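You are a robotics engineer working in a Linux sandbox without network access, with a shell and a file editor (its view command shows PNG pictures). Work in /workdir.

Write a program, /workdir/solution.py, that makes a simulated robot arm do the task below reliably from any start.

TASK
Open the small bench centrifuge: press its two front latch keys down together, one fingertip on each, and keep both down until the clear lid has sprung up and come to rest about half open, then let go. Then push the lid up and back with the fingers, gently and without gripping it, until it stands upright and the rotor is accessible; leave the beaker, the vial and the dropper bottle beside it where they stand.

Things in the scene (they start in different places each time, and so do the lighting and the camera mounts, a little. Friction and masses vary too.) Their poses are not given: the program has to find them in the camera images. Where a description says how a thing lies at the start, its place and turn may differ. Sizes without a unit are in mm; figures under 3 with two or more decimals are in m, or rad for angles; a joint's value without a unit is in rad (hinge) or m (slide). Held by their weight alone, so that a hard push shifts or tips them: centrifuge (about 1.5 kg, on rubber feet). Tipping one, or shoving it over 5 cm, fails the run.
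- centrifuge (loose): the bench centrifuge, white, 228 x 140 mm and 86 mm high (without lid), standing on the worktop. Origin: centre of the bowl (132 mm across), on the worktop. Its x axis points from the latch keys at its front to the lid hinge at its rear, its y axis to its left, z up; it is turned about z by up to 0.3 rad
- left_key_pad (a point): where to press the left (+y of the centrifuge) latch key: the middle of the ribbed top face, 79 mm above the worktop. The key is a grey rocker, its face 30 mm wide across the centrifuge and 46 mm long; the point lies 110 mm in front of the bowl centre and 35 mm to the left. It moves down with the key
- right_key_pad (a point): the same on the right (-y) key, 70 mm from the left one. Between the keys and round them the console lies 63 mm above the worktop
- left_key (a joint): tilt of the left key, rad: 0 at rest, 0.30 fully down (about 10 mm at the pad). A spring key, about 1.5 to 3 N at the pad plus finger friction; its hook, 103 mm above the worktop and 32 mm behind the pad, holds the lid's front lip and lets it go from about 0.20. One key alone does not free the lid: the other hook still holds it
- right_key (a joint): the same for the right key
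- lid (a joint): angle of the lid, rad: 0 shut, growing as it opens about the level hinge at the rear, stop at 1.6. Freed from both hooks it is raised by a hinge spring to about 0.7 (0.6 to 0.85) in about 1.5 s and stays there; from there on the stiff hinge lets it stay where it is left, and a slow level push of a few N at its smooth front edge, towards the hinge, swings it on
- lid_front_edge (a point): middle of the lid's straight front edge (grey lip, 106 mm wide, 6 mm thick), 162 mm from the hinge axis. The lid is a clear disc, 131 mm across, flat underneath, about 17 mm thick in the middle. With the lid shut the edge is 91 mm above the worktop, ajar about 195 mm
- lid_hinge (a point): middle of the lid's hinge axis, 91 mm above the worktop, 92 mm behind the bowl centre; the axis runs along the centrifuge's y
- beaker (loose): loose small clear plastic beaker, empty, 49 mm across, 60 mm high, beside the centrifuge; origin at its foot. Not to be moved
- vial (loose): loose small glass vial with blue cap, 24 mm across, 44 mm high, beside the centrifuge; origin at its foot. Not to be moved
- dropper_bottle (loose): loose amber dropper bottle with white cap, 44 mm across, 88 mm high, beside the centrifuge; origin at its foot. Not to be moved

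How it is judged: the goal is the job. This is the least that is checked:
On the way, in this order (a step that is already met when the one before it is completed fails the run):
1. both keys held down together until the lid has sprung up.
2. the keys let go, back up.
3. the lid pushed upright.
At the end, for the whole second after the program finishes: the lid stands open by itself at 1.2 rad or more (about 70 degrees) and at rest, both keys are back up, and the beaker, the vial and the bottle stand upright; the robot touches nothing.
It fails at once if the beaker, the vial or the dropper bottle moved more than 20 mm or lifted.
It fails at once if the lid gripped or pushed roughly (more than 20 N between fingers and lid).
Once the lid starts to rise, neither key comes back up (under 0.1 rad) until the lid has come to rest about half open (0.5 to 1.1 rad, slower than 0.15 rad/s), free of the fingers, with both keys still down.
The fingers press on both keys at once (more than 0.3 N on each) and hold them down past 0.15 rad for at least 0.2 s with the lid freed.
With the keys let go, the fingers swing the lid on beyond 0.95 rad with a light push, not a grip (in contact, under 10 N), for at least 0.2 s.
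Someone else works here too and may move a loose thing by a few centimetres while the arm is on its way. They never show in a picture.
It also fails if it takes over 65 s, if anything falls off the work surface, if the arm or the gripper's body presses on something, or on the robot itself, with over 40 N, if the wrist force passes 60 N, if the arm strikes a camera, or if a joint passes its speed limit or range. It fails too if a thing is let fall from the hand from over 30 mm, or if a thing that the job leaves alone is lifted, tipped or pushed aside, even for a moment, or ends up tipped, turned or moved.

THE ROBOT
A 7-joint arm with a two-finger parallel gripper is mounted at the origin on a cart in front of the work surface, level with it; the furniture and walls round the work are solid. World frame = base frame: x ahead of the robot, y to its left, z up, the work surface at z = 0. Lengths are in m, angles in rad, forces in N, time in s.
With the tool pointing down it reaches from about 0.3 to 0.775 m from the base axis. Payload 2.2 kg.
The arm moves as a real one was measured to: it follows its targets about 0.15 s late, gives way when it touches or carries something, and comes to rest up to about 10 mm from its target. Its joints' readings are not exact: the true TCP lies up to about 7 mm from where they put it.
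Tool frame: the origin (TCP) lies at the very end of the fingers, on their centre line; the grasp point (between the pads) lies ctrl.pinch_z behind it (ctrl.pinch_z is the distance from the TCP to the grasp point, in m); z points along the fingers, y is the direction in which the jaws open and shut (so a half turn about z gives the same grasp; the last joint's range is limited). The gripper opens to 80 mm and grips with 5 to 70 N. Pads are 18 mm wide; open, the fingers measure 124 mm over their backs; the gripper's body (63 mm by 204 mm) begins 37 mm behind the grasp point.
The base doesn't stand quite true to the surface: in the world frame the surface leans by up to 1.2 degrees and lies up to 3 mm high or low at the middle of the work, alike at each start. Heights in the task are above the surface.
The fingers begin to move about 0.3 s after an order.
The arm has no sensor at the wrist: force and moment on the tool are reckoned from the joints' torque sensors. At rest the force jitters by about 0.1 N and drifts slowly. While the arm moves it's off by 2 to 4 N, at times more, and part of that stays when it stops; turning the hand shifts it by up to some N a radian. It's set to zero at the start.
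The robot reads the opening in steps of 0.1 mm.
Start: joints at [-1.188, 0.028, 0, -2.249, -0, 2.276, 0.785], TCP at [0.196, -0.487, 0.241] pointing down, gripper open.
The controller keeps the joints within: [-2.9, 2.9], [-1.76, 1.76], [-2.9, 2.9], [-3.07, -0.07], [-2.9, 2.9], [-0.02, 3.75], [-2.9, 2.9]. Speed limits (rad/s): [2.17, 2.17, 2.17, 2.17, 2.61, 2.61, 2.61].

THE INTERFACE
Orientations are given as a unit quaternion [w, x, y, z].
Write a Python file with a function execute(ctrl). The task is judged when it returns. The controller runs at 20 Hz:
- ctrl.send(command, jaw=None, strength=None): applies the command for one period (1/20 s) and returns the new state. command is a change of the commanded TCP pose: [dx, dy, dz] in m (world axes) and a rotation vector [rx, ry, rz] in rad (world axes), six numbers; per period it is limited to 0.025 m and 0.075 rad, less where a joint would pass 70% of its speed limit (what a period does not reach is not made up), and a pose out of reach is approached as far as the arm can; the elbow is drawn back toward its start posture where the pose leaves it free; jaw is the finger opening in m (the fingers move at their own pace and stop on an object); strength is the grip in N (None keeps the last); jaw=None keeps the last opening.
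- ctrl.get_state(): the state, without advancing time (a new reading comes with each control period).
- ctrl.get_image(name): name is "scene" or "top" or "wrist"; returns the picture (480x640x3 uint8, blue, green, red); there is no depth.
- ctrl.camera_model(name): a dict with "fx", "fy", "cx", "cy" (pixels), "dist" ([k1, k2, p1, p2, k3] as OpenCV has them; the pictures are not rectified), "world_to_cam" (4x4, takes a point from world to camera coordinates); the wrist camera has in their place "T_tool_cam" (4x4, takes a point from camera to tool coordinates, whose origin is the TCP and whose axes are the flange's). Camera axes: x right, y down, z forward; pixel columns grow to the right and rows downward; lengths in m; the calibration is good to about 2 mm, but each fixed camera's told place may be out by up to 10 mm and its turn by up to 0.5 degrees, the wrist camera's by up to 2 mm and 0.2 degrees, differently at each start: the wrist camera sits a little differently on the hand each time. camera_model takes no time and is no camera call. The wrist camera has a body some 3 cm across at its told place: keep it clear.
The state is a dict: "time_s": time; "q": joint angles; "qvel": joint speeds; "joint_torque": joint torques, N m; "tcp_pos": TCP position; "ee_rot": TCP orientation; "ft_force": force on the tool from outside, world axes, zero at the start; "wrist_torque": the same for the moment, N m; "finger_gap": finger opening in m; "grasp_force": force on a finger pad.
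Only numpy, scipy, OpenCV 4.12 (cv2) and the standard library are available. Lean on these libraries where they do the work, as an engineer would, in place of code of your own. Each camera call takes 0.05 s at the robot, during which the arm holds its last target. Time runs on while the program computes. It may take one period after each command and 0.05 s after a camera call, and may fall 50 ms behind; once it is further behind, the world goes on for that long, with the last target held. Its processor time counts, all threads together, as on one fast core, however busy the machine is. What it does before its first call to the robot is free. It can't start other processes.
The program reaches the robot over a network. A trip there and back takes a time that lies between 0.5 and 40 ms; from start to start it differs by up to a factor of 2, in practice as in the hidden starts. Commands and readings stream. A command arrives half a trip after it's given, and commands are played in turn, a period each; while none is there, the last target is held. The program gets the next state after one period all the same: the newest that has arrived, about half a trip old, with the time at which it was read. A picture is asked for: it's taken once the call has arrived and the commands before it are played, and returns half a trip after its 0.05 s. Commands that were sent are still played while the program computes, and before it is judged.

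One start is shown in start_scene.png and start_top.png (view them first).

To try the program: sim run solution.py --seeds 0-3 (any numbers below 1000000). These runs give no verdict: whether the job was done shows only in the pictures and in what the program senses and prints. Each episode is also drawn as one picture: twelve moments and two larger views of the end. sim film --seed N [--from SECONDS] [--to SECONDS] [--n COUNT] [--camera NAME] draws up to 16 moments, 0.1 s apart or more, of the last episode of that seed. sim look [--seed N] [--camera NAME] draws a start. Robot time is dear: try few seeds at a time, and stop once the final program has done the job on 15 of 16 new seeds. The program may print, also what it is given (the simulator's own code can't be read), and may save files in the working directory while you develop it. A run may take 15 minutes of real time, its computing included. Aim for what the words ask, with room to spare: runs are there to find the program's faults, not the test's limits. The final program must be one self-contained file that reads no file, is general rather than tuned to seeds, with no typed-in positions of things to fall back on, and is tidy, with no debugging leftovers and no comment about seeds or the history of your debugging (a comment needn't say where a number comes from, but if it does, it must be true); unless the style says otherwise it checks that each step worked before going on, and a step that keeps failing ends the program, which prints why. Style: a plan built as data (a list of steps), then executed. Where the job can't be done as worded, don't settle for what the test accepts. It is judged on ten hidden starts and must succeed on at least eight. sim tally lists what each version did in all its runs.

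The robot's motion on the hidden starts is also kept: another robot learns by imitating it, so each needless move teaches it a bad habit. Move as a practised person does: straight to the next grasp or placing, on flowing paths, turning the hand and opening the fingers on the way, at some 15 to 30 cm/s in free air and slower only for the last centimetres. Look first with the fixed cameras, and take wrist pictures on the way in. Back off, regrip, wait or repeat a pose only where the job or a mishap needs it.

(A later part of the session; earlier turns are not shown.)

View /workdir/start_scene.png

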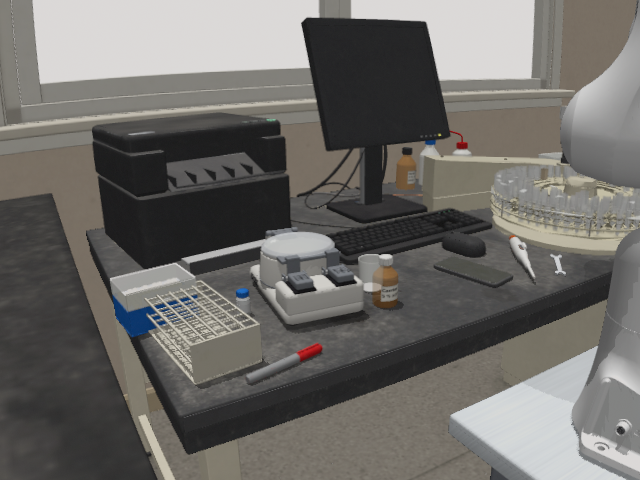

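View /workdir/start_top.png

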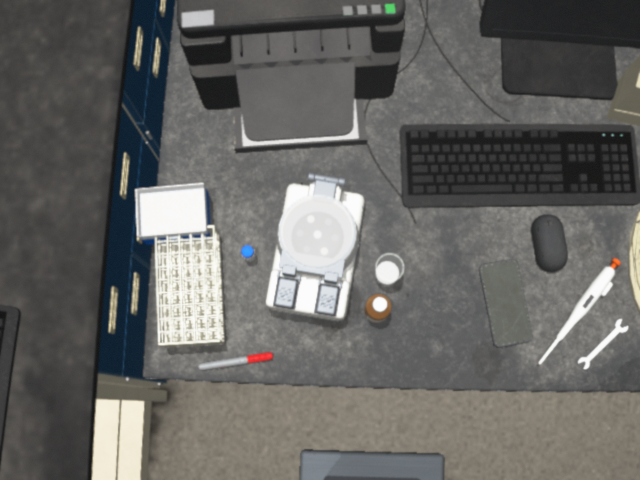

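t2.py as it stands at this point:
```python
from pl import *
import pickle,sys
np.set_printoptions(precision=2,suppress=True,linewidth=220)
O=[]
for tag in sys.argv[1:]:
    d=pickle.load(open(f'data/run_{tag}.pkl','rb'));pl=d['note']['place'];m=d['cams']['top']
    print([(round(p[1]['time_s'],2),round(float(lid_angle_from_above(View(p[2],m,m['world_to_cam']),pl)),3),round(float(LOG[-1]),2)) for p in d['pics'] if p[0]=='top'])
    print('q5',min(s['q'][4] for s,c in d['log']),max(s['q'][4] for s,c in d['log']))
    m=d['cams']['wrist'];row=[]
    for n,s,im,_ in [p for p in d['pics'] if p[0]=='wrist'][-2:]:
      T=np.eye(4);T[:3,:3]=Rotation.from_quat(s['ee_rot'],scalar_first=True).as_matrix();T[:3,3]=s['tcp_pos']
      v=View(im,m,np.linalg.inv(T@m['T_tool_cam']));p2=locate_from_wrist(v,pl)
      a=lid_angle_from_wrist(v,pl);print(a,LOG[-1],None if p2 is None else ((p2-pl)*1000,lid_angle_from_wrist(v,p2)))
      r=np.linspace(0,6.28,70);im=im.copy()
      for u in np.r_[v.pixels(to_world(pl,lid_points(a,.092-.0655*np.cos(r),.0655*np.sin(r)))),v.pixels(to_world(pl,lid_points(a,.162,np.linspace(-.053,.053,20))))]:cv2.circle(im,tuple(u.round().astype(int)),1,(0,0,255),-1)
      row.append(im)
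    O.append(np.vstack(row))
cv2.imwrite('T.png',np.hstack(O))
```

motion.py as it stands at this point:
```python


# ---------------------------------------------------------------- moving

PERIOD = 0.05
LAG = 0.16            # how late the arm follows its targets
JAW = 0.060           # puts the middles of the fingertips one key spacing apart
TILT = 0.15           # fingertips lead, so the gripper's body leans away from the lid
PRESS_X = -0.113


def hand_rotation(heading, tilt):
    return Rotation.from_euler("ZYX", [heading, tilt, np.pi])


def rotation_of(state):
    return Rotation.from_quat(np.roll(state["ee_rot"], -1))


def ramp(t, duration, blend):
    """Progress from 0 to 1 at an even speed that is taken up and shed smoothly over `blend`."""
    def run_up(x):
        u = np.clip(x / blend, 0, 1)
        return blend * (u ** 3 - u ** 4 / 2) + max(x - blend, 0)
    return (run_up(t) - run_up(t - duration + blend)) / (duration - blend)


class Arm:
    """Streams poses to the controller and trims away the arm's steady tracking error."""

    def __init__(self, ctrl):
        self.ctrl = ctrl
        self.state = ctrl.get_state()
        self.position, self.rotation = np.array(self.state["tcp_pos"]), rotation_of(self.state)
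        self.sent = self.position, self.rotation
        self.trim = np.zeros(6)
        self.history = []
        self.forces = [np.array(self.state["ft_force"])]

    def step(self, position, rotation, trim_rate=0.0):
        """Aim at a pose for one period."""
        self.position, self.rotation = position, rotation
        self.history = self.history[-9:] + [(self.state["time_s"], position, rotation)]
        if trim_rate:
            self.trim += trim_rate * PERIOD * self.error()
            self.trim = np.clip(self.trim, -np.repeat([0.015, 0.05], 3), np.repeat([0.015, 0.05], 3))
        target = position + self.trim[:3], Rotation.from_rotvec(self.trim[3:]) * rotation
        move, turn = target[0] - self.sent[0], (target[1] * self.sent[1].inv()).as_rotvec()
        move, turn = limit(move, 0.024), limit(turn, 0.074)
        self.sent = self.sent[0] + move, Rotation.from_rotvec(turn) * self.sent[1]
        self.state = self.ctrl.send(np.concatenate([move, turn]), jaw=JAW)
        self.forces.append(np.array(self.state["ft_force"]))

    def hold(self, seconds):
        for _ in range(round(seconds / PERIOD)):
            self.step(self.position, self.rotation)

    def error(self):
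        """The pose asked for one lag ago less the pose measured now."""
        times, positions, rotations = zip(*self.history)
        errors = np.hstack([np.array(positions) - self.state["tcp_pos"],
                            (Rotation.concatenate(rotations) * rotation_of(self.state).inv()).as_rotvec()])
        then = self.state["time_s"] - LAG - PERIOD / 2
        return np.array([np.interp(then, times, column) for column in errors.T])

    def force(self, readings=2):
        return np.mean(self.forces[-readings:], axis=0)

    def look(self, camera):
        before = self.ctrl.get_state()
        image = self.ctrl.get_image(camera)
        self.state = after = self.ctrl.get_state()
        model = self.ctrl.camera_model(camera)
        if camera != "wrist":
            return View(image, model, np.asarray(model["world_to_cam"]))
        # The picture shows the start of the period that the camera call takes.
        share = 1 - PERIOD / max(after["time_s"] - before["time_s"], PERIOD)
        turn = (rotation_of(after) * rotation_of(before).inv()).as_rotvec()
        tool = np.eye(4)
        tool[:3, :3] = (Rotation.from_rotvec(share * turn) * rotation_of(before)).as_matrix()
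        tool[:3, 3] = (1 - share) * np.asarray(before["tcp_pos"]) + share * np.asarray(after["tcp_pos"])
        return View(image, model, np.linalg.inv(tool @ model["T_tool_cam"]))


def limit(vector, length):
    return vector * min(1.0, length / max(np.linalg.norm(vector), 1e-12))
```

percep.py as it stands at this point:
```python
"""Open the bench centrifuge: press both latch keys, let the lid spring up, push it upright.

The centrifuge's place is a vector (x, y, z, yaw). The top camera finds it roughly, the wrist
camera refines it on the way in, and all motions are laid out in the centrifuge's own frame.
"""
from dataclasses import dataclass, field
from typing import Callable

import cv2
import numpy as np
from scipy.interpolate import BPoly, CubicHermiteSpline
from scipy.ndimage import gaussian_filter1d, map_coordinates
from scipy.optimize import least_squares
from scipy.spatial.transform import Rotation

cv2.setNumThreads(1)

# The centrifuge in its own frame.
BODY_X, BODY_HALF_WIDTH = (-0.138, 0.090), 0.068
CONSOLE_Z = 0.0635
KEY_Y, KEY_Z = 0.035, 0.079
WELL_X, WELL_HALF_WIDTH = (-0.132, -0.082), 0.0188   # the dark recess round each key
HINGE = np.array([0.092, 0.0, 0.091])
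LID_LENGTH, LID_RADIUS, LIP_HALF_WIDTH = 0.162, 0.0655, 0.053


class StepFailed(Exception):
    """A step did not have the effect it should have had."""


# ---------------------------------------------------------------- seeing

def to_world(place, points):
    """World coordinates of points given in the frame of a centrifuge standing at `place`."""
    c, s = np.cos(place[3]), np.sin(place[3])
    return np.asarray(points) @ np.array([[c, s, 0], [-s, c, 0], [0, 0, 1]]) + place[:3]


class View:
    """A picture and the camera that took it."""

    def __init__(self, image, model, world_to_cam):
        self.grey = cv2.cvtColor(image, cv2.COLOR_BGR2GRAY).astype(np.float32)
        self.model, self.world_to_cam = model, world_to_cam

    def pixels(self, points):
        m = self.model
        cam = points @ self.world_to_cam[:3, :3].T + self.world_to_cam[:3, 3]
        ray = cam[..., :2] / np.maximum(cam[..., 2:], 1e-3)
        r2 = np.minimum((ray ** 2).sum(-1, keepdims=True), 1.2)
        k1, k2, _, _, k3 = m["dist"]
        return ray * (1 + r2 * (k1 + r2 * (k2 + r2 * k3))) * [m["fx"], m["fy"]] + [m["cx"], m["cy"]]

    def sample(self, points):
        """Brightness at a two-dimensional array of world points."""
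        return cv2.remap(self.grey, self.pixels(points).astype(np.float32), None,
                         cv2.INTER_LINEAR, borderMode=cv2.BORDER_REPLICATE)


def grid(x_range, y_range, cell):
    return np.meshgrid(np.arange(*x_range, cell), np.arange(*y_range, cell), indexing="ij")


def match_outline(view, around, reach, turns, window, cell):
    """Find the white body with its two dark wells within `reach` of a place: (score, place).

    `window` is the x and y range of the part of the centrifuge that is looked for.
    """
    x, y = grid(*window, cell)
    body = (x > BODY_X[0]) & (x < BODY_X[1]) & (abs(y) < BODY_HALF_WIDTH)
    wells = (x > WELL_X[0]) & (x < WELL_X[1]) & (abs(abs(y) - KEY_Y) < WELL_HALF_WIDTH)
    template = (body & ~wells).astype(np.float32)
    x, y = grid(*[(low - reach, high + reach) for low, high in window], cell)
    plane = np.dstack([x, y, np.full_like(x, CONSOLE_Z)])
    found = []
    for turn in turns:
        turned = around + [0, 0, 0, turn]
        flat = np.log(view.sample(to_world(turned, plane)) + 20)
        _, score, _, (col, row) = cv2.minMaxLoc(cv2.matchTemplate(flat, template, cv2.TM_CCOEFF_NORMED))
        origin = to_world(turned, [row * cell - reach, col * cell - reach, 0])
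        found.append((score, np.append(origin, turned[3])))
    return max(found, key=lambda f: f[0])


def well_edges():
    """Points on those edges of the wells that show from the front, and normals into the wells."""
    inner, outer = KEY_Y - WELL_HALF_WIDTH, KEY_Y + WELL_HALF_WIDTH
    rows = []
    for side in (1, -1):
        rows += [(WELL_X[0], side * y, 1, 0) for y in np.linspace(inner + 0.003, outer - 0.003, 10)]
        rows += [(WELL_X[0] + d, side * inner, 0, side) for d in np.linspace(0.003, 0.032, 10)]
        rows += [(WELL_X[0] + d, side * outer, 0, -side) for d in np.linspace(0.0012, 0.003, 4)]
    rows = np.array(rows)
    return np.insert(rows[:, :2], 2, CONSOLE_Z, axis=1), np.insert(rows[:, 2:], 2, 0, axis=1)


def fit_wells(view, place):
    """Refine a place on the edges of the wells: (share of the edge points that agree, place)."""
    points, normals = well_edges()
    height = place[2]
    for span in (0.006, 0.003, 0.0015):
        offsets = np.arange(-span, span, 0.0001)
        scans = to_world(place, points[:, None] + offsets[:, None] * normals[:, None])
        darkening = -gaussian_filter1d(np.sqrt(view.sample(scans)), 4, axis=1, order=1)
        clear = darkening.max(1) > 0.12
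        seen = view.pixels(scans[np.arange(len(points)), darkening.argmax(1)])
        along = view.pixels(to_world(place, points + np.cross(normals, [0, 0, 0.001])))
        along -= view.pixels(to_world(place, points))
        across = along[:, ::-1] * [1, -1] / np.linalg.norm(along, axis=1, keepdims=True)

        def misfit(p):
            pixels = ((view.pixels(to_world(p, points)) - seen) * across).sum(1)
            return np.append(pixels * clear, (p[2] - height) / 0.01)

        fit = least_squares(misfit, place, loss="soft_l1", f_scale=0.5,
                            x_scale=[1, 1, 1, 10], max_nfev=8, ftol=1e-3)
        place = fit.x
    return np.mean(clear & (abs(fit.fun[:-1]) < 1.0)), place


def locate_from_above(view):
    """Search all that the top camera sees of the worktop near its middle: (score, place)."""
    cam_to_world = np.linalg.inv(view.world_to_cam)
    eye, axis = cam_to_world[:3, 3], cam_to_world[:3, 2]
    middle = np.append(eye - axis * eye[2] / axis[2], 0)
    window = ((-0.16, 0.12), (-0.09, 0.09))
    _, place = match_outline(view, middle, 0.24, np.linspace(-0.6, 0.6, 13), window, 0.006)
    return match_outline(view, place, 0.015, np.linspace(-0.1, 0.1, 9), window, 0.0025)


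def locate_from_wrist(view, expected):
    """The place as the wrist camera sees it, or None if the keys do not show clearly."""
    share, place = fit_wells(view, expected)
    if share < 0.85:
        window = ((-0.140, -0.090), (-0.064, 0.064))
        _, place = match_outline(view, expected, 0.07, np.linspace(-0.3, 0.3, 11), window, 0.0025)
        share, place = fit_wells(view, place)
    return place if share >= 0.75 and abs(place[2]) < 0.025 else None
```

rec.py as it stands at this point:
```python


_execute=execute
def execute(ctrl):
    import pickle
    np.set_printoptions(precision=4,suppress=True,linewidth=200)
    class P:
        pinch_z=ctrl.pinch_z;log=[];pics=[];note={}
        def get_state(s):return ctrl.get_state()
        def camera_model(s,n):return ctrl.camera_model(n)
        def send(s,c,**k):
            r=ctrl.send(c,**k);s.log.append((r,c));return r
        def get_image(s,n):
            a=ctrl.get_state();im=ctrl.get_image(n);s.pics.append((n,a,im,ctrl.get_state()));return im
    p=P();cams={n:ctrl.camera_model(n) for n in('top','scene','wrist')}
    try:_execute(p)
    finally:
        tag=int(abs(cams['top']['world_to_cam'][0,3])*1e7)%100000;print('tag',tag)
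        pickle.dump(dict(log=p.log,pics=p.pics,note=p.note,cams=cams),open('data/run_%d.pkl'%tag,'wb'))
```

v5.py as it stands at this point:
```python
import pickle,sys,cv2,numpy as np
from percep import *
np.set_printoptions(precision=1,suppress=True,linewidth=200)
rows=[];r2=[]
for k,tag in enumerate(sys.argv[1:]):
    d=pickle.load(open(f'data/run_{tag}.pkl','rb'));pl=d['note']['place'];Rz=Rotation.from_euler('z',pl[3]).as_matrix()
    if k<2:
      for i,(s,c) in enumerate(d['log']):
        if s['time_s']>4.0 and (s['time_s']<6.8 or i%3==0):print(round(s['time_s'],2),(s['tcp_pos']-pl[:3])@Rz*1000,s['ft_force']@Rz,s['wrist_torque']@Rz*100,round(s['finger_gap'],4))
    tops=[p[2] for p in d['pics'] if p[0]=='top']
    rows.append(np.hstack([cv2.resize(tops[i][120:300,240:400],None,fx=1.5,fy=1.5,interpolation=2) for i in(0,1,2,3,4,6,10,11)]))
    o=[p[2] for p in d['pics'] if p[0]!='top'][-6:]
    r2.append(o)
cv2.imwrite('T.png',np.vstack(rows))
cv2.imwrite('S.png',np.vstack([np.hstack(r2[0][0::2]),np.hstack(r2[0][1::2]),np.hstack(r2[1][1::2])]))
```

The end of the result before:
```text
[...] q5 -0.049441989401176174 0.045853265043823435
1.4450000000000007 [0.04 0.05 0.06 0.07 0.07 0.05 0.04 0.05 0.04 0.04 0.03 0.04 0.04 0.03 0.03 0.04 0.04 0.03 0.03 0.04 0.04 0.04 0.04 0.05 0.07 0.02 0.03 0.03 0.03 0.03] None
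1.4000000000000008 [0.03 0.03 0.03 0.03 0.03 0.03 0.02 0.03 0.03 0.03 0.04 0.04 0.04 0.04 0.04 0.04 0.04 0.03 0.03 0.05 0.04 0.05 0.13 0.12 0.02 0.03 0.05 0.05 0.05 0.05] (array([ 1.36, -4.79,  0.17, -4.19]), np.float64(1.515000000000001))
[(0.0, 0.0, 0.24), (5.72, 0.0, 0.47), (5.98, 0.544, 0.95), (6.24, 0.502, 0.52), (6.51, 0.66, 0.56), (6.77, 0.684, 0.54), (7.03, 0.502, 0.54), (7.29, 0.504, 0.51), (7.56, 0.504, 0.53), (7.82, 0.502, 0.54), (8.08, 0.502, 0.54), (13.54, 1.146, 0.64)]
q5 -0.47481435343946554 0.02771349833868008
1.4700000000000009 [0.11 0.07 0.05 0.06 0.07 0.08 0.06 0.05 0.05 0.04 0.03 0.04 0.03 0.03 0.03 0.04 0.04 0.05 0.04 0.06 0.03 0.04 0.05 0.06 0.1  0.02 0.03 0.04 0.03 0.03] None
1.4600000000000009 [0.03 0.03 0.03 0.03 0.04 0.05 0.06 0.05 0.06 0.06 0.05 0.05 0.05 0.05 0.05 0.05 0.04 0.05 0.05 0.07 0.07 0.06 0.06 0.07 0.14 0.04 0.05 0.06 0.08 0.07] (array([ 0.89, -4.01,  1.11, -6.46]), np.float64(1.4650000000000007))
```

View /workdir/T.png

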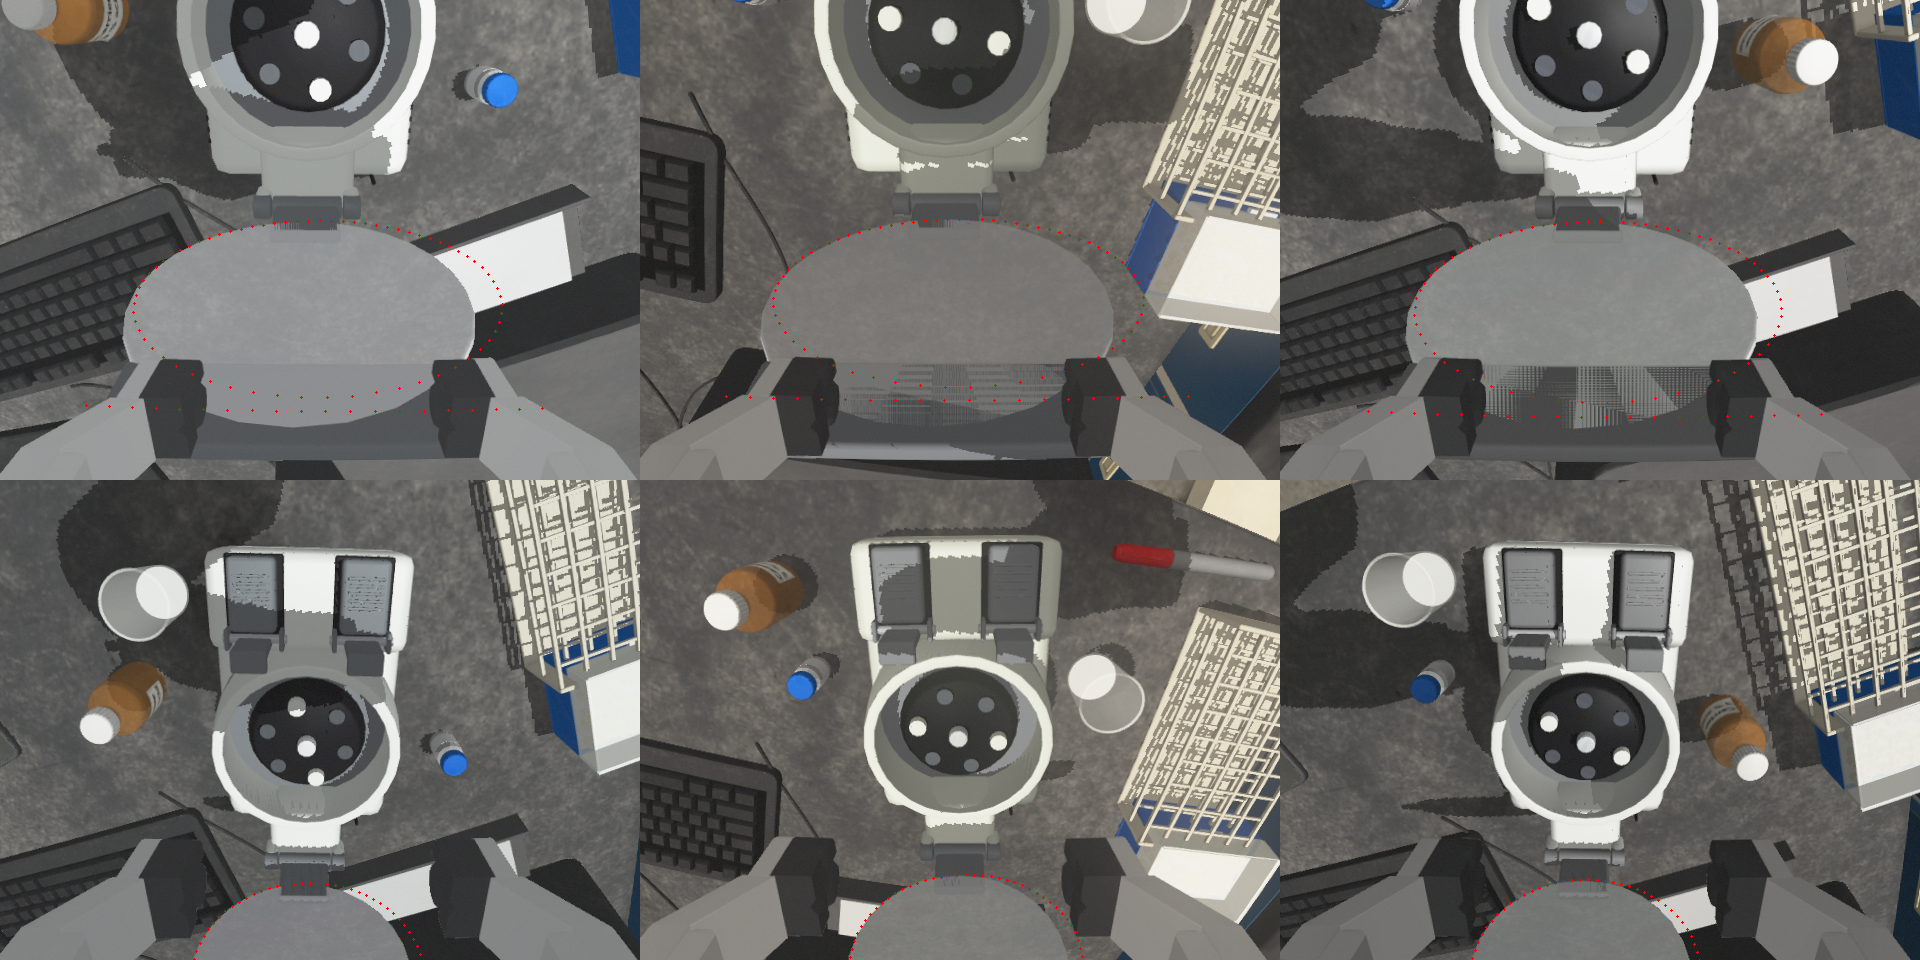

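```bash
cd /workdir; cat > lid.py <<'E'


def lid_points(angle, along, across=0.0, above=0.0):
    """Points of the lid at `angle`: `along` from its hinge, `across` it and `above` its middle."""
    c, s = np.cos(angle), np.sin(angle)
    offsets = np.broadcast_arrays(s * above - c * along, across, s * along + c * above)
    return HINGE + np.stack(offsets, axis=-1)


def rim_contrast(view, place, angles, shifts, bearings, above, margin):
    """Log brightness inside the lid's rim less that outside, by lid angle, side shift and bearing.

    Bearings run round the disc from its front. The shifts allow for a sideways error of `place`.
    """
    def ring(radius):
        points = lid_points(angles[:, None, None], HINGE[0] + radius * np.cos(bearings),
                            shifts[:, None] + radius * np.sin(bearings), above)
        brightness = view.sample(to_world(place, points.reshape(len(angles), -1, 3)))
        return np.log(brightness + 10).reshape(points.shape[:-1])

    return ring(LID_RADIUS - margin) - ring(LID_RADIUS + margin)


def lid_angle_from_above(view, place):
    """Angle of the lid, up to half open, from its bright front rim against the lip and the bowl."""
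    angles = np.arange(0.0, 1.1, 0.005)
    contrast = rim_contrast(view, place, angles, np.linspace(-0.03, 0.03, 13),
                            np.linspace(-0.9, 0.9, 19), 0.003, 0.004)
    score = gaussian_filter1d(np.minimum(contrast, 0.8).mean(2), 2, axis=0).max(1)
    LOG.append(score[::10])
    return angles[score.argmax()]


def lid_angle_from_wrist(view, place):
    """Angle of the raised lid, from the rim of its underside against whatever lies behind."""
    angles = np.arange(0.6, 1.7, 0.01)
    side = np.linspace(1.4, 2.7, 20)
    contrast = rim_contrast(view, place, angles, np.linspace(-0.014, 0.014, 29),
                            np.append(side, -side), -0.003, 0.001)
    score = np.minimum(abs(contrast), 0.2).mean(2).max(1)
    LOG.append(score[::4]);LOG.insert(0,np.linspace(-0.014, 0.014, 29)[np.minimum(abs(contrast), 0.2).mean(2)[score.argmax()].argmax()])
    return angles[score.argmax()]
E
cat percep.py lid.py > pl.py; echo "LOG=[]" >> pl.py
sed -i 's/round(float(LOG\[-1\]),2)/round(float(LOG[-1].max()),2)/; s/lid_points(a,.092-.0655\*np.cos(r),.0655\*np.sin(r))/lid_points(a,.092-.0655*np.cos(r),sh+.0655*np.sin(r),-.003)/; s/lid_points(a,.162,np.linspace(-.053,.053,20))/lid_points(a,.162,sh+np.linspace(-.053,.053,20),-.003)/; s/a=lid_angle_from_wrist(v,pl);/a=lid_angle_from_wrist(v,pl);sh=LOG[0];/' t2.py
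time python3 t2.py 85069 23914 1437
```

View /workdir/T.png

```text
[(0.0, 0.0, 0.33), (5.76, 0.47, 0.43), (6.02, 0.57, 0.45), (6.28, 0.0, 0.48), (6.55, 0.595, 0.49), (6.81, 0.615, 0.48), (7.07, 0.635, 0.48), (7.33, 0.65, 0.5), (7.59, 0.655, 0.49), (7.85, 0.66, 0.48), (8.11, 0.665, 0.48), (13.58, 1.025, 0.16)]
q5 -0.42846909688991547 0.016495906183009477
1.580000000000001 [0.06 0.06 0.05 0.07 0.07 0.07 0.06 0.06 0.05 0.04 0.06 0.07 0.07 0.07 0.07 0.05 0.08 0.07 0.07 0.07 0.06 0.06 0.07 0.09 0.12 0.12 0.08 0.06] None
1.600000000000001 [0.09 0.09 0.11 0.09 0.07 0.06 0.06 0.08 0.07 0.08 0.06 0.06 0.06 0.07 0.06 0.06 0.07 0.07 0.06 0.06 0.07 0.08 0.12 0.12 0.14 0.17 0.1  0.09] (array([ 0.68, -5.17,  0.66, -9.31]), np.float64(1.540000000000001))
[(0.0, 0.0, 0.22), (5.96, 0.22, 0.37), (6.22, 0.33, 0.4), (6.48, 0.42, 0.42), (6.75, 0.495, 0.46), (7.01, 0.54, 0.45), (7.27, 0.57, 0.43), (7.53, 0.585, 0.45), (7.8, 0.595, 0.48), (8.06, 0.605, 0.47), (8.32, 0.61, 0.46), (13.78, 0.955, 0.18)]
q5 -0.049441989401176174 0.045853265043823435
1.5700000000000007 [0.07 0.07 0.06 0.06 0.07 0.07 0.06 0.06 0.06 0.05 0.06 0.06 0.08 0.05 0.05 0.04 0.05 0.05 0.05 0.05 0.05 0.06 0.08 0.11 0.12 0.06 0.05 0.04] None
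1.560000000000001 [0.04 0.04 0.04 0.05 0.04 0.05 0.05 0.06 0.05 0.05 0.05 0.05 0.05 0.07 0.06 0.06 0.06 0.06 0.07 0.09 0.1  0.11 0.12 0.12 0.16 0.09 0.06 0.06] (array([ 1.36, -4.79,  0.17, -4.19]), np.float64(1.5500000000000007))
[(0.0, 0.05, 0.33), (5.72, 0.45, 0.47), (5.98, 0.0, 0.56), (6.24, 0.0, 0.57), (6.51, 0.0, 0.57), (6.77, 0.0, 0.57), (7.03, 0.0, 0.57), (7.29, 0.0, 0.57), (7.56, 0.0, 0.57), (7.82, 0.0, 0.57), (8.08, 0.0, 0.57), (13.54, 0.995, 0.2)]
q5 -0.47481435343946554 0.02771349833868008
1.5900000000000007 [0.09 0.1  0.08 0.08 0.08 0.07 0.06 0.06 0.05 0.05 0.05 0.04 0.04 0.05 0.04 0.05 0.06 0.05 0.07 0.08 0.07 0.07 0.07 0.08 0.13 0.13 0.09 0.06] None
1.600000000000001 [0.05 0.06 0.06 0.06 0.07 0.07 0.08 0.08 0.07 0.07 0.07 0.07 0.07 0.07 0.07 0.09 0.08 0.07 0.07 0.07 0.08 0.09 0.11 0.12 0.17 0.19 0.1  0.08] (array([ 0.89, -4.01,  1.11, -6.46]), np.float64(1.5300000000000007))

real	0m1.467s
user	0m1.773s
sys	0m0.209s
```

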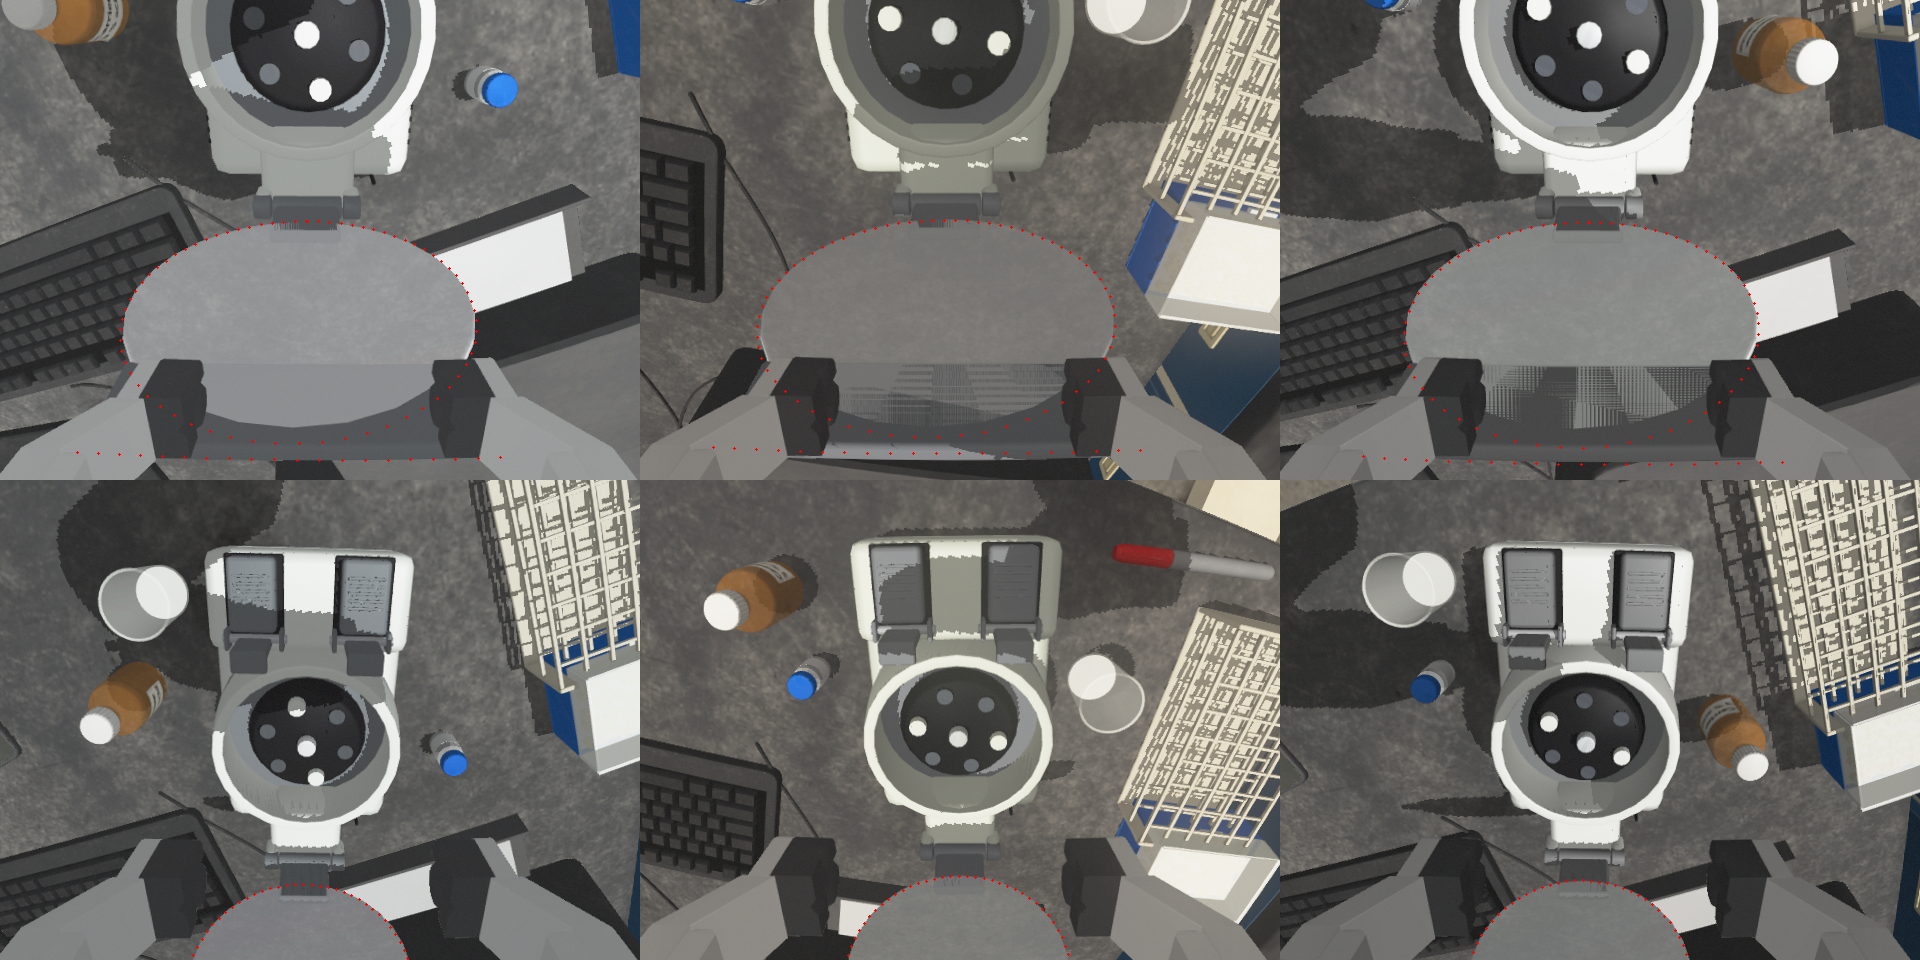

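```bash
cd /workdir; cat > lid.py <<'E'


def lid_points(angle, along, across=0.0, above=0.0):
    """Points of the lid at `angle`: `along` from its hinge, `across` it and `above` its middle."""
    c, s = np.cos(angle), np.sin(angle)
    offsets = np.broadcast_arrays(s * above - c * along, across, s * along + c * above)
    return HINGE + np.stack(offsets, axis=-1)


def lid_rings(view, place, angles, shifts, bearings, margins):
    """Log brightness on rings `margins` outside the lid's rim, by margin, angle, shift and bearing.

    Bearings run round the disc from its front. The shifts allow for a sideways error of `place`.
    """
    rings = []
    for radius in LID_RADIUS + np.array(margins):
        points = lid_points(angles[:, None, None], HINGE[0] + radius * np.cos(bearings),
                            shifts[:, None] + radius * np.sin(bearings), -LIP_THICKNESS / 2)
        brightness = view.sample(to_world(place, points.reshape(len(angles), -1, 3)))
        rings.append(np.log(brightness + 10).reshape(points.shape[:-1]))
    return np.array(rings)


def lid_angle_from_above(view, place):
    """Angle of a shut or half-open lid, from where its broad, bright disc begins."""
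    angles = np.arange(0.0, 1.15, 0.005)
    rings = lid_rings(view, place, angles, np.linspace(-0.03, 0.03, 11),
                      np.linspace(-0.9, 0.9, 17), [0.004, -0.004, -0.011, -0.018])
    contrast = np.clip(rings[1:].min(0) - rings[0], -0.8, 0.8).mean(2)
    return angles[gaussian_filter1d(contrast, 3, axis=0).max(1).argmax()]


def lid_angle_from_wrist(view, place):
    """Angle of the raised lid, from the rim of its underside against whatever lies behind."""
    angles = np.arange(0.6, 1.7, 0.01)
    side = np.linspace(1.4, 2.7, 20)
    outside, inside = lid_rings(view, place, angles, np.linspace(-0.014, 0.014, 29),
                                np.append(side, -side), [0.001, -0.001])
    return angles[np.minimum(abs(inside - outside), 0.2).mean(2).max(1).argmax()]
E
sed -i 's/^LID_LENGTH.*/LID_LENGTH, LID_RADIUS, LIP_THICKNESS = 0.162, 0.0655, 0.006/; s/import BPoly, /import /' percep.py
cat > motion.py <<'E'


# ---------------------------------------------------------------- moving

PERIOD = 0.05
LAG = 0.185             # how late the arm follows a pose, counted from the reading before it is sent
JAW = 0.060             # puts the middles of the fingertips one key spacing apart
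FINGER_HALF_WIDTH = 0.009
TILT = 0.08             # the fingertips lead, so the gripper's body leans away from the lid
TURN_RATE = 1.42
TRIM_LIMIT = np.repeat([0.015, 0.05], 3)


def rotation_of(state):
    return Rotation.from_quat(np.roll(state["ee_rot"], -1))


def limit(vector, length):
    return vector * min(1.0, length / max(np.linalg.norm(vector), 1e-12))


def ramp(t, duration, blend):
    """Progress from 0 to 1 at an even speed that is taken up and shed smoothly over `blend`."""
    def run_up(x):
        u = np.clip(x / blend, 0, 1)
        return blend * (u ** 3 - u ** 4 / 2) + max(x - blend, 0)
    return min((run_up(t) - run_up(t - duration + blend)) / (duration - blend), 1.0)


class Arm:
    """Streams poses to the controller and trims away the arm's steady tracking error."""

    def __init__(self, ctrl):
        self.ctrl = ctrl
        self.state = ctrl.get_state()
        self.position, rotation = np.array(self.state["tcp_pos"]), rotation_of(self.state)
        self.heading, self.tilt, _ = rotation.as_euler("ZYX")
        self.sent = self.position, rotation
        self.trim = np.zeros(6)
        self.history = deque(maxlen=10)
        self.forces = deque([self.state["ft_force"]], maxlen=20)

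    @property
    def time(self):
        return self.state["time_s"]

    def step(self, position, heading, tilt, trim=False):
        """Aim at a pose for one period."""
        self.position, self.heading, self.tilt = position, heading, tilt
        rotation = Rotation.from_euler("ZYX", [heading, tilt, np.pi])
        self.history.append((self.time, position, rotation))
        if trim:
            self.trim = np.clip(self.trim + 0.1 * self.error(), -TRIM_LIMIT, TRIM_LIMIT)
        move = limit(position + self.trim[:3] - self.sent[0], 0.0245)
        turn = limit((Rotation.from_rotvec(self.trim[3:]) * rotation * self.sent[1].inv()).as_rotvec(), 0.0745)
        self.sent = self.sent[0] + move, Rotation.from_rotvec(turn) * self.sent[1]
        self.state = self.ctrl.send(np.concatenate([move, turn]), jaw=JAW)
        self.forces.append(self.state["ft_force"])

    def error(self):
        """The pose asked for one lag ago less the pose measured now."""
        times, positions, rotations = zip(*self.history)
        errors = np.hstack([np.array(positions) - self.state["tcp_pos"],
                            (Rotation.concatenate(rotations) * rotation_of(self.state).inv()).as_rotvec()])
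        return np.array([np.interp(self.time - LAG, times, column) for column in errors.T])

    def force(self, readings):
        """Mean of the latest force readings."""
        return np.mean(list(self.forces)[-readings:], axis=0)

    def look(self, camera):
        before = self.ctrl.get_state()
        image = self.ctrl.get_image(camera)
        self.state = after = self.ctrl.get_state()
        model = self.ctrl.camera_model(camera)
        if camera != "wrist":
            return View(image, model, np.asarray(model["world_to_cam"]))
        # The picture shows the start of the period that the camera call takes.
        share = 1 - PERIOD / max(after["time_s"] - before["time_s"], PERIOD)
        turn = (rotation_of(after) * rotation_of(before).inv()).as_rotvec()
        tool = np.eye(4)
        tool[:3, :3] = (Rotation.from_rotvec(share * turn) * rotation_of(before)).as_matrix()
        tool[:3, 3] = (1 - share) * np.asarray(before["tcp_pos"]) + share * np.asarray(after["tcp_pos"])
        return View(image, model, np.linalg.inv(tool @ model["T_tool_cam"]))


class Job:
    """The arm and what is known of the centrifuge.

    At the centrifuge the hand is half a turn round, which keeps the wrist camera on the robot's
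    side, out of the lid's sweep.
    """

    def __init__(self, ctrl):
        self.arm = Arm(ctrl)
        self.place = None            # latest sighting
        self.eased = None            # two smoothing stages, so that a new sighting makes no jerk
        self.velocity = np.zeros(3)  # of the hand after the last glide, in the centrifuge's frame
        self.lid = 0.0
        self.free_force = 0.0        # upward force reading with the fingers clear of the keys
        self.hold_force = 0.0

    def aim(self):
        """Ease one period towards the latest sighting and return the place to steer by."""
        self.eased[0] += 0.4 * (self.place - self.eased[0])
        self.eased[1] += 0.4 * (self.eased[0] - self.eased[1])
        return self.eased[1]

    def target(self):
        """Where the fingertips are being sent, in the centrifuge's frame."""
        return to_local(self.eased[1], self.arm.position)

    def fingertips(self):
        """Where the fingertips are, in the centrifuge's frame."""
        return to_local(self.place, self.arm.state["tcp_pos"])

    def key_force(self):
        return self.arm.force(2)[2] - self.free_force

    def go(self, point, trim=False):
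        aim = self.aim()
        self.arm.step(to_world(aim, point), np.pi + aim[3], TILT, trim)

    def glide(self, knots, trim=True):
        """Flow on through (seconds, point, velocity) knots; yields the time after each period."""
        seconds, points, velocities = zip((0.0, self.target(), self.velocity), *knots)
        path = CubicHermiteSpline(np.cumsum(seconds), points, velocities)
        times = np.linspace(0, path.x[-1], round(path.x[-1] / PERIOD) + 1)
        for t in times[1:]:
            self.velocity = path(t, 1)
            self.go(path(t), trim)
            yield t
E
cat > steps.py <<'E'


# ---------------------------------------------------------------- the steps

def find_centrifuge(job, min_score):
    score, place = locate_from_above(job.arm.look("top"))
    if score < min_score:
        raise StepFailed(f"the top camera shows no centrifuge (match {score:.2f})")
    job.place, job.eased = place, np.array([place, place])


def reach_keys(job, x, height, end_speed):
    """One flowing move to just over the keys, steered by wrist pictures on the way down."""
    arm = job.arm
    start, heading, tilt = arm.position, arm.heading, arm.tilt
    turning = max(abs(np.pi + job.place[3] - heading) / TURN_RATE + 0.6, 1.0)
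    end = turning + 0.35
    knots = [(0.0, start[2], 0.0), (end, height, -end_speed)]
    if turning > 2.0:
        knots.insert(1, (turning - 0.9, CRUISE_Z, -0.06))
    descent = CubicHermiteSpline(*zip(*knots))
    t, pace, next_look, seen = 0.0, 1.0, end - 0.85, False
    deadline = arm.time + end + 4.0
    while t < end:
        if arm.time > deadline:
            raise StepFailed("the wrist camera gets no steady sight of the keys")
        t += pace * PERIOD
        aim, turned = job.aim(), ramp(t, turning, min(0.6, turning / 2))
        position = start + (to_world(aim, [x, 0, 0]) - start) * ramp(t, turning - 0.2, min(0.8, turning / 3))
        position[2] = descent(min(t, end)) + aim[2] * t / end
        arm.step(position, heading + (np.pi + aim[3] - heading) * turned, tilt + (TILT - tilt) * turned,
                 trim=t > turning - 1.2)
        next_look -= PERIOD
        if next_look <= 0:
            place = locate_from_wrist(arm.look("wrist"), job.place)
            seen = place is not None
            job.place, next_look = (place, 0.26) if seen else (job.place, 0.16)
        # The descent waits above the hooks while the keys are unseen or have been moved.
        miss = np.linalg.norm(to_world(job.place, [x, 0, 0]) - to_world(aim, [x, 0, 0]))
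        allowed = 0.004 + 0.5 * max(position[2] - HOOK_Z - 0.01, 0)
        clear = miss < allowed if seen else position[2] > HOOK_Z + 0.045
        pace += 0.5 * (clear - pace)
    if not seen:
        raise StepFailed("the wrist camera lost sight of the keys")


def press_keys(job, fast, slow, firm, tolerance):
    """Go on down until both keys are at their stops."""
    point, heights = job.target(), deque(maxlen=4)
    job.free_force = job.arm.force(6)[2]
    job.velocity = np.zeros(3)
    while True:
        heights.append(job.fingertips()[2])
        stalled = len(heights) == 4 and heights[0] - heights[-1] < 0.0005 and job.key_force() > firm / 2
        if stalled or job.key_force() > firm:
            break
        if point[2] < KEY_DOWN_Z - 0.02:
            raise StepFailed("the fingers met no keys")
        point[2] -= PERIOD * np.interp(point[2], [KEY_DOWN_Z - 0.002, KEY_DOWN_Z + 0.006], [slow, fast])
        job.go(point, trim=point[2] > KEY_Z)
    if abs(heights[-1] - KEY_DOWN_Z) > tolerance:
        raise StepFailed(f"the fingers stopped {1000 * (heights[-1] - KEY_DOWN_Z):+.0f} mm from the keys' stops")
    job.hold_force = np.clip(job.key_force() + 1.5, firm - 1, firm + 2)


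def hold_keys(job, seconds):
    """Keep the keys on their stops with an even force."""
    point = job.target()
    for _ in range(round(seconds / PERIOD)):
        point[2] += np.clip(0.00008 * (job.key_force() - job.hold_force), -0.0003, 0.0003)
        job.go(point)


def await_lid(job, rise_time, half_open, still, patience):
    """Hold the keys until the top camera shows the lid half open and at rest."""
    deadline = job.arm.time + patience
    hold_keys(job, rise_time)
    job.lid = lid_angle_from_above(job.arm.look("top"), job.place)
    while job.arm.time < deadline:
        before, then = job.lid, job.arm.time
        hold_keys(job, 0.3)
        job.lid = lid_angle_from_above(job.arm.look("top"), job.place)
        if job.lid > half_open and abs(job.lid - before) < still * (job.arm.time - then):
            return
    raise StepFailed(f"the lid did not come to rest half open (seen at {job.lid:.2f} rad)")


def lift_off_keys(job, height, seconds, end_speed):
    """Rise straight up until the keys are let go."""
    for _ in job.glide([(seconds, [*job.target()[:2], height], [0, 0, end_speed])], trim=False):
        pass
    if job.fingertips()[2] < KEY_DOWN_Z + 0.005:
        raise StepFailed("the fingers did not come off the keys")


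def push_lid(job, upright, swing_rate, overlap, max_force):
    """Carry the lid's front edge along its arc on the sides of the open fingers."""
    angles = np.linspace(np.clip(job.lid - 0.15, 0.45, upright - 0.3), upright, 8)
    points = lid_points(angles, LID_LENGTH) - [FINGER_HALF_WIDTH + LIP_THICKNESS / 2, 0, overlap]
    velocities = swing_rate * LID_LENGTH * np.column_stack([np.sin(angles), 0 * angles, np.cos(angles)])
    seconds = np.diff(angles, prepend=0) / swing_rate
    seconds[0] = max(np.linalg.norm(points[0] - job.target()) / 0.16, 0.3)
    seconds[-1], velocities[-1] = 2 * seconds[-1], 0
    backwards, free = to_world(job.place, [1, 0, 0]) - job.place[:3], None
    for t in job.glide(list(zip(seconds, points, velocities))):
        if t <= seconds[0]:
            free = job.arm.force(6)
        elif (free - job.arm.force(3)) @ backwards > max_force:
            print("The lid resists; the push ends here.")
            job.velocity = np.zeros(3)
            return


def withdraw(job, point, seconds, min_angle):
    """Draw back from the lid and see that it stands upright by itself."""
    for _ in job.glide([(seconds, point, [0, 0, 0]), (0.2, point, [0, 0, 0])], trim=False):
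        pass
    view = job.arm.look("wrist")
    place = locate_from_wrist(view, job.place)
    if place is not None:
        job.place = place
    job.lid = lid_angle_from_wrist(view, job.place)
    if job.lid < min_angle:
        raise StepFailed(f"the lid stands at only {job.lid:.2f} rad")


def back_off(job, height):
    """After a mishap at the keys: rise to where the wrist camera has a wide view."""
    job.velocity = np.zeros(3)
    for _ in job.glide([(0.8, [*job.target()[:2], height], [0, 0, 0])], trim=False):
        pass


# ---------------------------------------------------------------- the plan

@dataclass(frozen=True)
class Step:
    name: str
    action: Callable            # raises StepFailed if its check fails
    settings: dict
    retry_from: str             # the step to go back to after a failure
    recovery: Callable = None   # done before going back


BACK_OFF = partial(back_off, height=CRUISE_Z - 0.02)
MAX_FAILURES = 3
PLAN = [
    Step("find the centrifuge", find_centrifuge, dict(min_score=0.55), "find the centrifuge"),
    Step("reach the keys", reach_keys, dict(x=-0.114, height=KEY_Z + 0.011, end_speed=0.04),
         "reach the keys", BACK_OFF),
    Step("press both keys", press_keys, dict(fast=0.04, slow=0.018, firm=10.0, tolerance=0.006),
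         "reach the keys", BACK_OFF),
    Step("let the lid spring up", await_lid, dict(rise_time=1.1, half_open=0.4, still=0.06, patience=5.0),
         "reach the keys", BACK_OFF),
    Step("let the keys go", lift_off_keys, dict(height=HOOK_Z + 0.005, seconds=0.55, end_speed=0.13),
         "let the keys go"),
    Step("push the lid upright", push_lid, dict(upright=1.545, swing_rate=0.55, overlap=0.015, max_force=7.0),
         "push the lid upright"),
    Step("withdraw", withdraw, dict(point=[-0.04, 0, 0.26], seconds=0.8, min_angle=1.38),
         "push the lid upright"),
]


def execute(ctrl):
    job, failures = Job(ctrl), Counter()
    names = [step.name for step in PLAN]
    index = 0
    while index < len(PLAN):
        step = PLAN[index]
        try:
            step.action(job, **step.settings)
            index += 1
        except StepFailed as reason:
            print(f"Step '{step.name}' failed: {reason}.")
            failures[step.retry_from] += 1
            if step.recovery:
                step.recovery(job)
            if failures[step.retry_from] == MAX_FAILURES:
                print(f"Giving up after {MAX_FAILURES} tries.")
                return
            index = names.index(step.retry_from)
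    print(f"The centrifuge is open; its lid stands at about {job.lid:.2f} rad.")
E
python3 - <<'E'
s=open('percep.py').read()
s=s.replace("from dataclasses import dataclass, field\n","from collections import Counter, deque\nfrom dataclasses import dataclass\nfrom functools import partial\n")
s=s.replace("KEY_Y, KEY_Z = 0.035, 0.079\n","KEY_Y, KEY_Z, KEY_DOWN_Z, HOOK_Z = 0.035, 0.079, 0.069, 0.103\n")
s=s.replace("class View:",'''def to_local(place, point):
    """The inverse of to_world."""
    return to_world(np.array([0, 0, 0, -place[3]]), point - place[:3])


class View:''')
open('percep.py','w').write(s)
s=open('motion.py').read().replace("TURN_RATE = 1.42\n","TURN_RATE = 1.42\nCRUISE_Z = 0.20         # well over the centrifuge and the things beside it\n");open('motion.py','w').write(s)
s=open('rec.py').read()
s=s.replace("    try:_execute(p)","""    import dataclasses
    def wrap(st):
        def f(job,**k):
            try:st.action(job,**k)
            finally:
                p.note['place']=job.place;p.note.setdefault('t',[]).append((st.name,job.arm.time))
                print('%5.2f %-22s'%(job.arm.time,st.name),(job.place*1000).round(),(job.fingertips()*1000).round(1),'F %.1f lid %.2f'%(job.key_force(),job.lid))
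        return dataclasses.replace(st,action=f)
    PLAN[:]=[wrap(s) for s in PLAN]
    g=globals();lw=g['locate_from_wrist']
    def lw2(v,e):
        r=lw(v,e);p.note.setdefault('w',[]).append(None if r is None else round(float(np.linalg.norm(to_world(r,[-.11,0,0])-to_world(e,[-.11,0,0])))*1000,1));return r
    g['locate_from_wrist']=lw2
    try:_execute(p)""").replace("print('tag',tag)","print('tag',tag,p.note.get('w'))")
open('rec.py','w').write(s)
E
cat percep.py lid.py motion.py steps.py > solution.py; cat solution.py rec.py > dev.py
cat > t3.py <<'E'
from solution import *
import pickle,sys,time
for tag in sys.argv[1:]:
    d=pickle.load(open(f'data/run_{tag}.pkl','rb'));pl=d['note']['place'];m=d['cams']['top'];t=time.process_time()
    print([round(float(lid_angle_from_above(View(p[2],m,m['world_to_cam']),pl)),3) for p in d['pics'] if p[0]=='top'],time.process_time()-t)
E
python3 t3.py 85069 23914 1437; sim run dev.py --seeds 3-6
```

```text
[0.035, 0.505, 0.605, 0.67, 0.635, 0.66, 0.675, 0.69, 0.695, 0.7, 0.705, 1.07] 0.23082719000000007
[0.0, 0.265, 0.37, 0.46, 0.535, 0.58, 0.61, 0.625, 0.635, 0.645, 0.65, 1.11] 0.20932655099999997
[0.09, 0.49, 0.6, 0.665, 0.71, 0.735, 0.755, 0.765, 0.775, 0.78, 0.785, 1.04] 0.15228340900000004
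seed 3: ran (12.74 s, 0.06 s of it while the program computed)
  peaks (forces smoothed over 0.04 s; joint_speed as a share of its limit): {'wrist_N': 18.65, 'joint_speed': 0.46}
  printed:
     0.06 find the centrifuge    [548.  84.   0.  50.] [-379.8 -552.4  240.5] F 0.0 lid 0.00
     4.29 reach the keys         [548.  90.   2.  63.] [-111.8   -0.6   94.3] F -0.6 lid 0.00
     5.24 press both keys        [548.  90.   2.  63.] [-114.4    0.1   68.8] F 11.1 lid 0.00
     7.12 let the lid spring up  [548.  90.   2.  63.] [-114.2    0.2   68.8] F 13.3 lid 0.59
     7.67 let the keys go        [548.  90.   2.  63.] [-109.9    0.3   79.2] F 0.3 lid 0.59
    10.32 push the lid upright   [548.  90.   2.  63.] [ 76.9   0.4 236.6] F -1.9 lid 0.59
    11.38 withdraw               [548.  85.   3.  58.] [-34.5   2.9 257.8] F -3.7 lid 1.48
    The centrifuge is open; its lid stands at about 1.48 rad.
    tag 59409 [3.9, 1.1, 0.5, 4.9]
seed 4: ran (12.28 s)
  peaks (forces smoothed over 0.04 s; joint_speed as a share of its limit): {'wrist_N': 19.5, 'joint_speed': 0.38}
  printed:
     0.05 find the centrifuge    [ 524.  144.    0. -225.] [-179.  -687.2  240.5] F 0.0 lid 0.00
     4.07 reach the keys         [ 530.  143.    1. -183.] [-111.3    0.3   95.3] F 0.9 lid 0.00
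     4.87 press both keys        [ 530.  143.    1. -183.] [-114.4    0.9   71.3] F 13.0 lid 0.00
     6.72 let the lid spring up  [ 530.  143.    1. -183.] [-114.4    1.1   71.4] F 12.9 lid 0.58
     7.28 let the keys go        [ 530.  143.    1. -183.] [-110.    3.   82.] F 0.2 lid 0.58
     9.93 push the lid upright   [ 530.  143.    1. -183.] [ 76.1   0.4 236.5] F 0.2 lid 0.58
    10.98 withdraw               [ 530.  137.    1. -190.] [-35.    6.5 257.7] F -0.1 lid 1.54
    The centrifuge is open; its lid stands at about 1.54 rad.
    tag 61092 [7.9, 0.8, 0.5, 4.7]
seed 5: ran (12.48 s)
  peaks (forces smoothed over 0.04 s; joint_speed as a share of its limit): {'wrist_N': 19.95, 'joint_speed': 0.41}
  printed:
     0.05 find the centrifuge    [ 561.  137.    0. -125.] [-284.9 -664.2  240.5] F 0.0 lid 0.00
     4.17 reach the keys         [563. 139.   0. -89.] [-111.4   -0.    93.7] F 2.2 lid 0.00
     5.07 press both keys        [563. 139.   0. -89.] [-114.7    0.5   70.3] F 12.5 lid 0.00
     6.92 let the lid spring up  [563. 139.   0. -89.] [-114.6    0.7   70.4] F 12.4 lid 0.60
     7.47 let the keys go        [563. 139.   0. -89.] [-109.2    2.3   82.1] F -2.2 lid 0.60
    10.12 push the lid upright   [563. 139.   0. -89.] [ 76.3   0.4 236.4] F -3.1 lid 0.60
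    11.18 withdraw               [564. 134.   2. -94.] [-35.    4.5 257.2] F -2.9 lid 1.46
    The centrifuge is open; its lid stands at about 1.46 rad.
    tag 4045 [3.3, 0.3, 0.5, 4.4]
seed 6: ran (14.53 s)
  peaks (forces smoothed over 0.04 s; joint_speed as a share of its limit): {'wrist_N': 19.63, 'joint_speed': 0.41}
  printed:
     0.06 find the centrifuge    [ 543.  131.    0. -100.] [-283.5 -649.1  240.5] F 0.0 lid 0.00
     4.19 reach the keys         [542. 135.   3. -72.] [-111.7   -0.4   94.1] F 1.7 lid 0.00
     5.19 press both keys        [542. 135.   3. -72.] [-114.8    0.6   68.2] F 12.1 lid 0.00
     6.72 let the lid spring up  [542. 135.   3. -72.] [-114.7    0.7   68.2] F 13.0 lid 0.56
     7.27 let the keys go        [542. 135.   3. -72.] [-109.6    2.    79.7] F 0.5 lid 0.56
     9.92 push the lid upright   [542. 135.   3. -72.] [ 76.6   0.5 236.8] F -1.4 lid 0.56
    10.97 withdraw               [542. 129.   4. -78.] [-36.1   4.2 258.5] F -0.6 lid 1.33
    Step 'withdraw' failed: the lid stands at only 1.33 rad.
    12.18 push the lid upright   [542. 129.   4. -78.] [ 73.    0.8 238.9] F -1.3 lid 1.33
    13.23 withdraw               [542. 129.   4. -78.] [-32.7  -0.  258.3] F -1.5 lid 1.41
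    The centrifuge is open; its lid stands at about 1.41 rad.
    tag 83537 [4.1, 1.1, 0.7, 4.8, 0.2]
seed 3 drawn, picture: /workdir/pics/film_18_3.png
seed 4 drawn, picture: /workdir/pics/film_18_4.png
seed 5 drawn, picture: /workdir/pics/film_18_5.png
seed 6 drawn, picture: /workdir/pics/film_18_6.png
4 run
```

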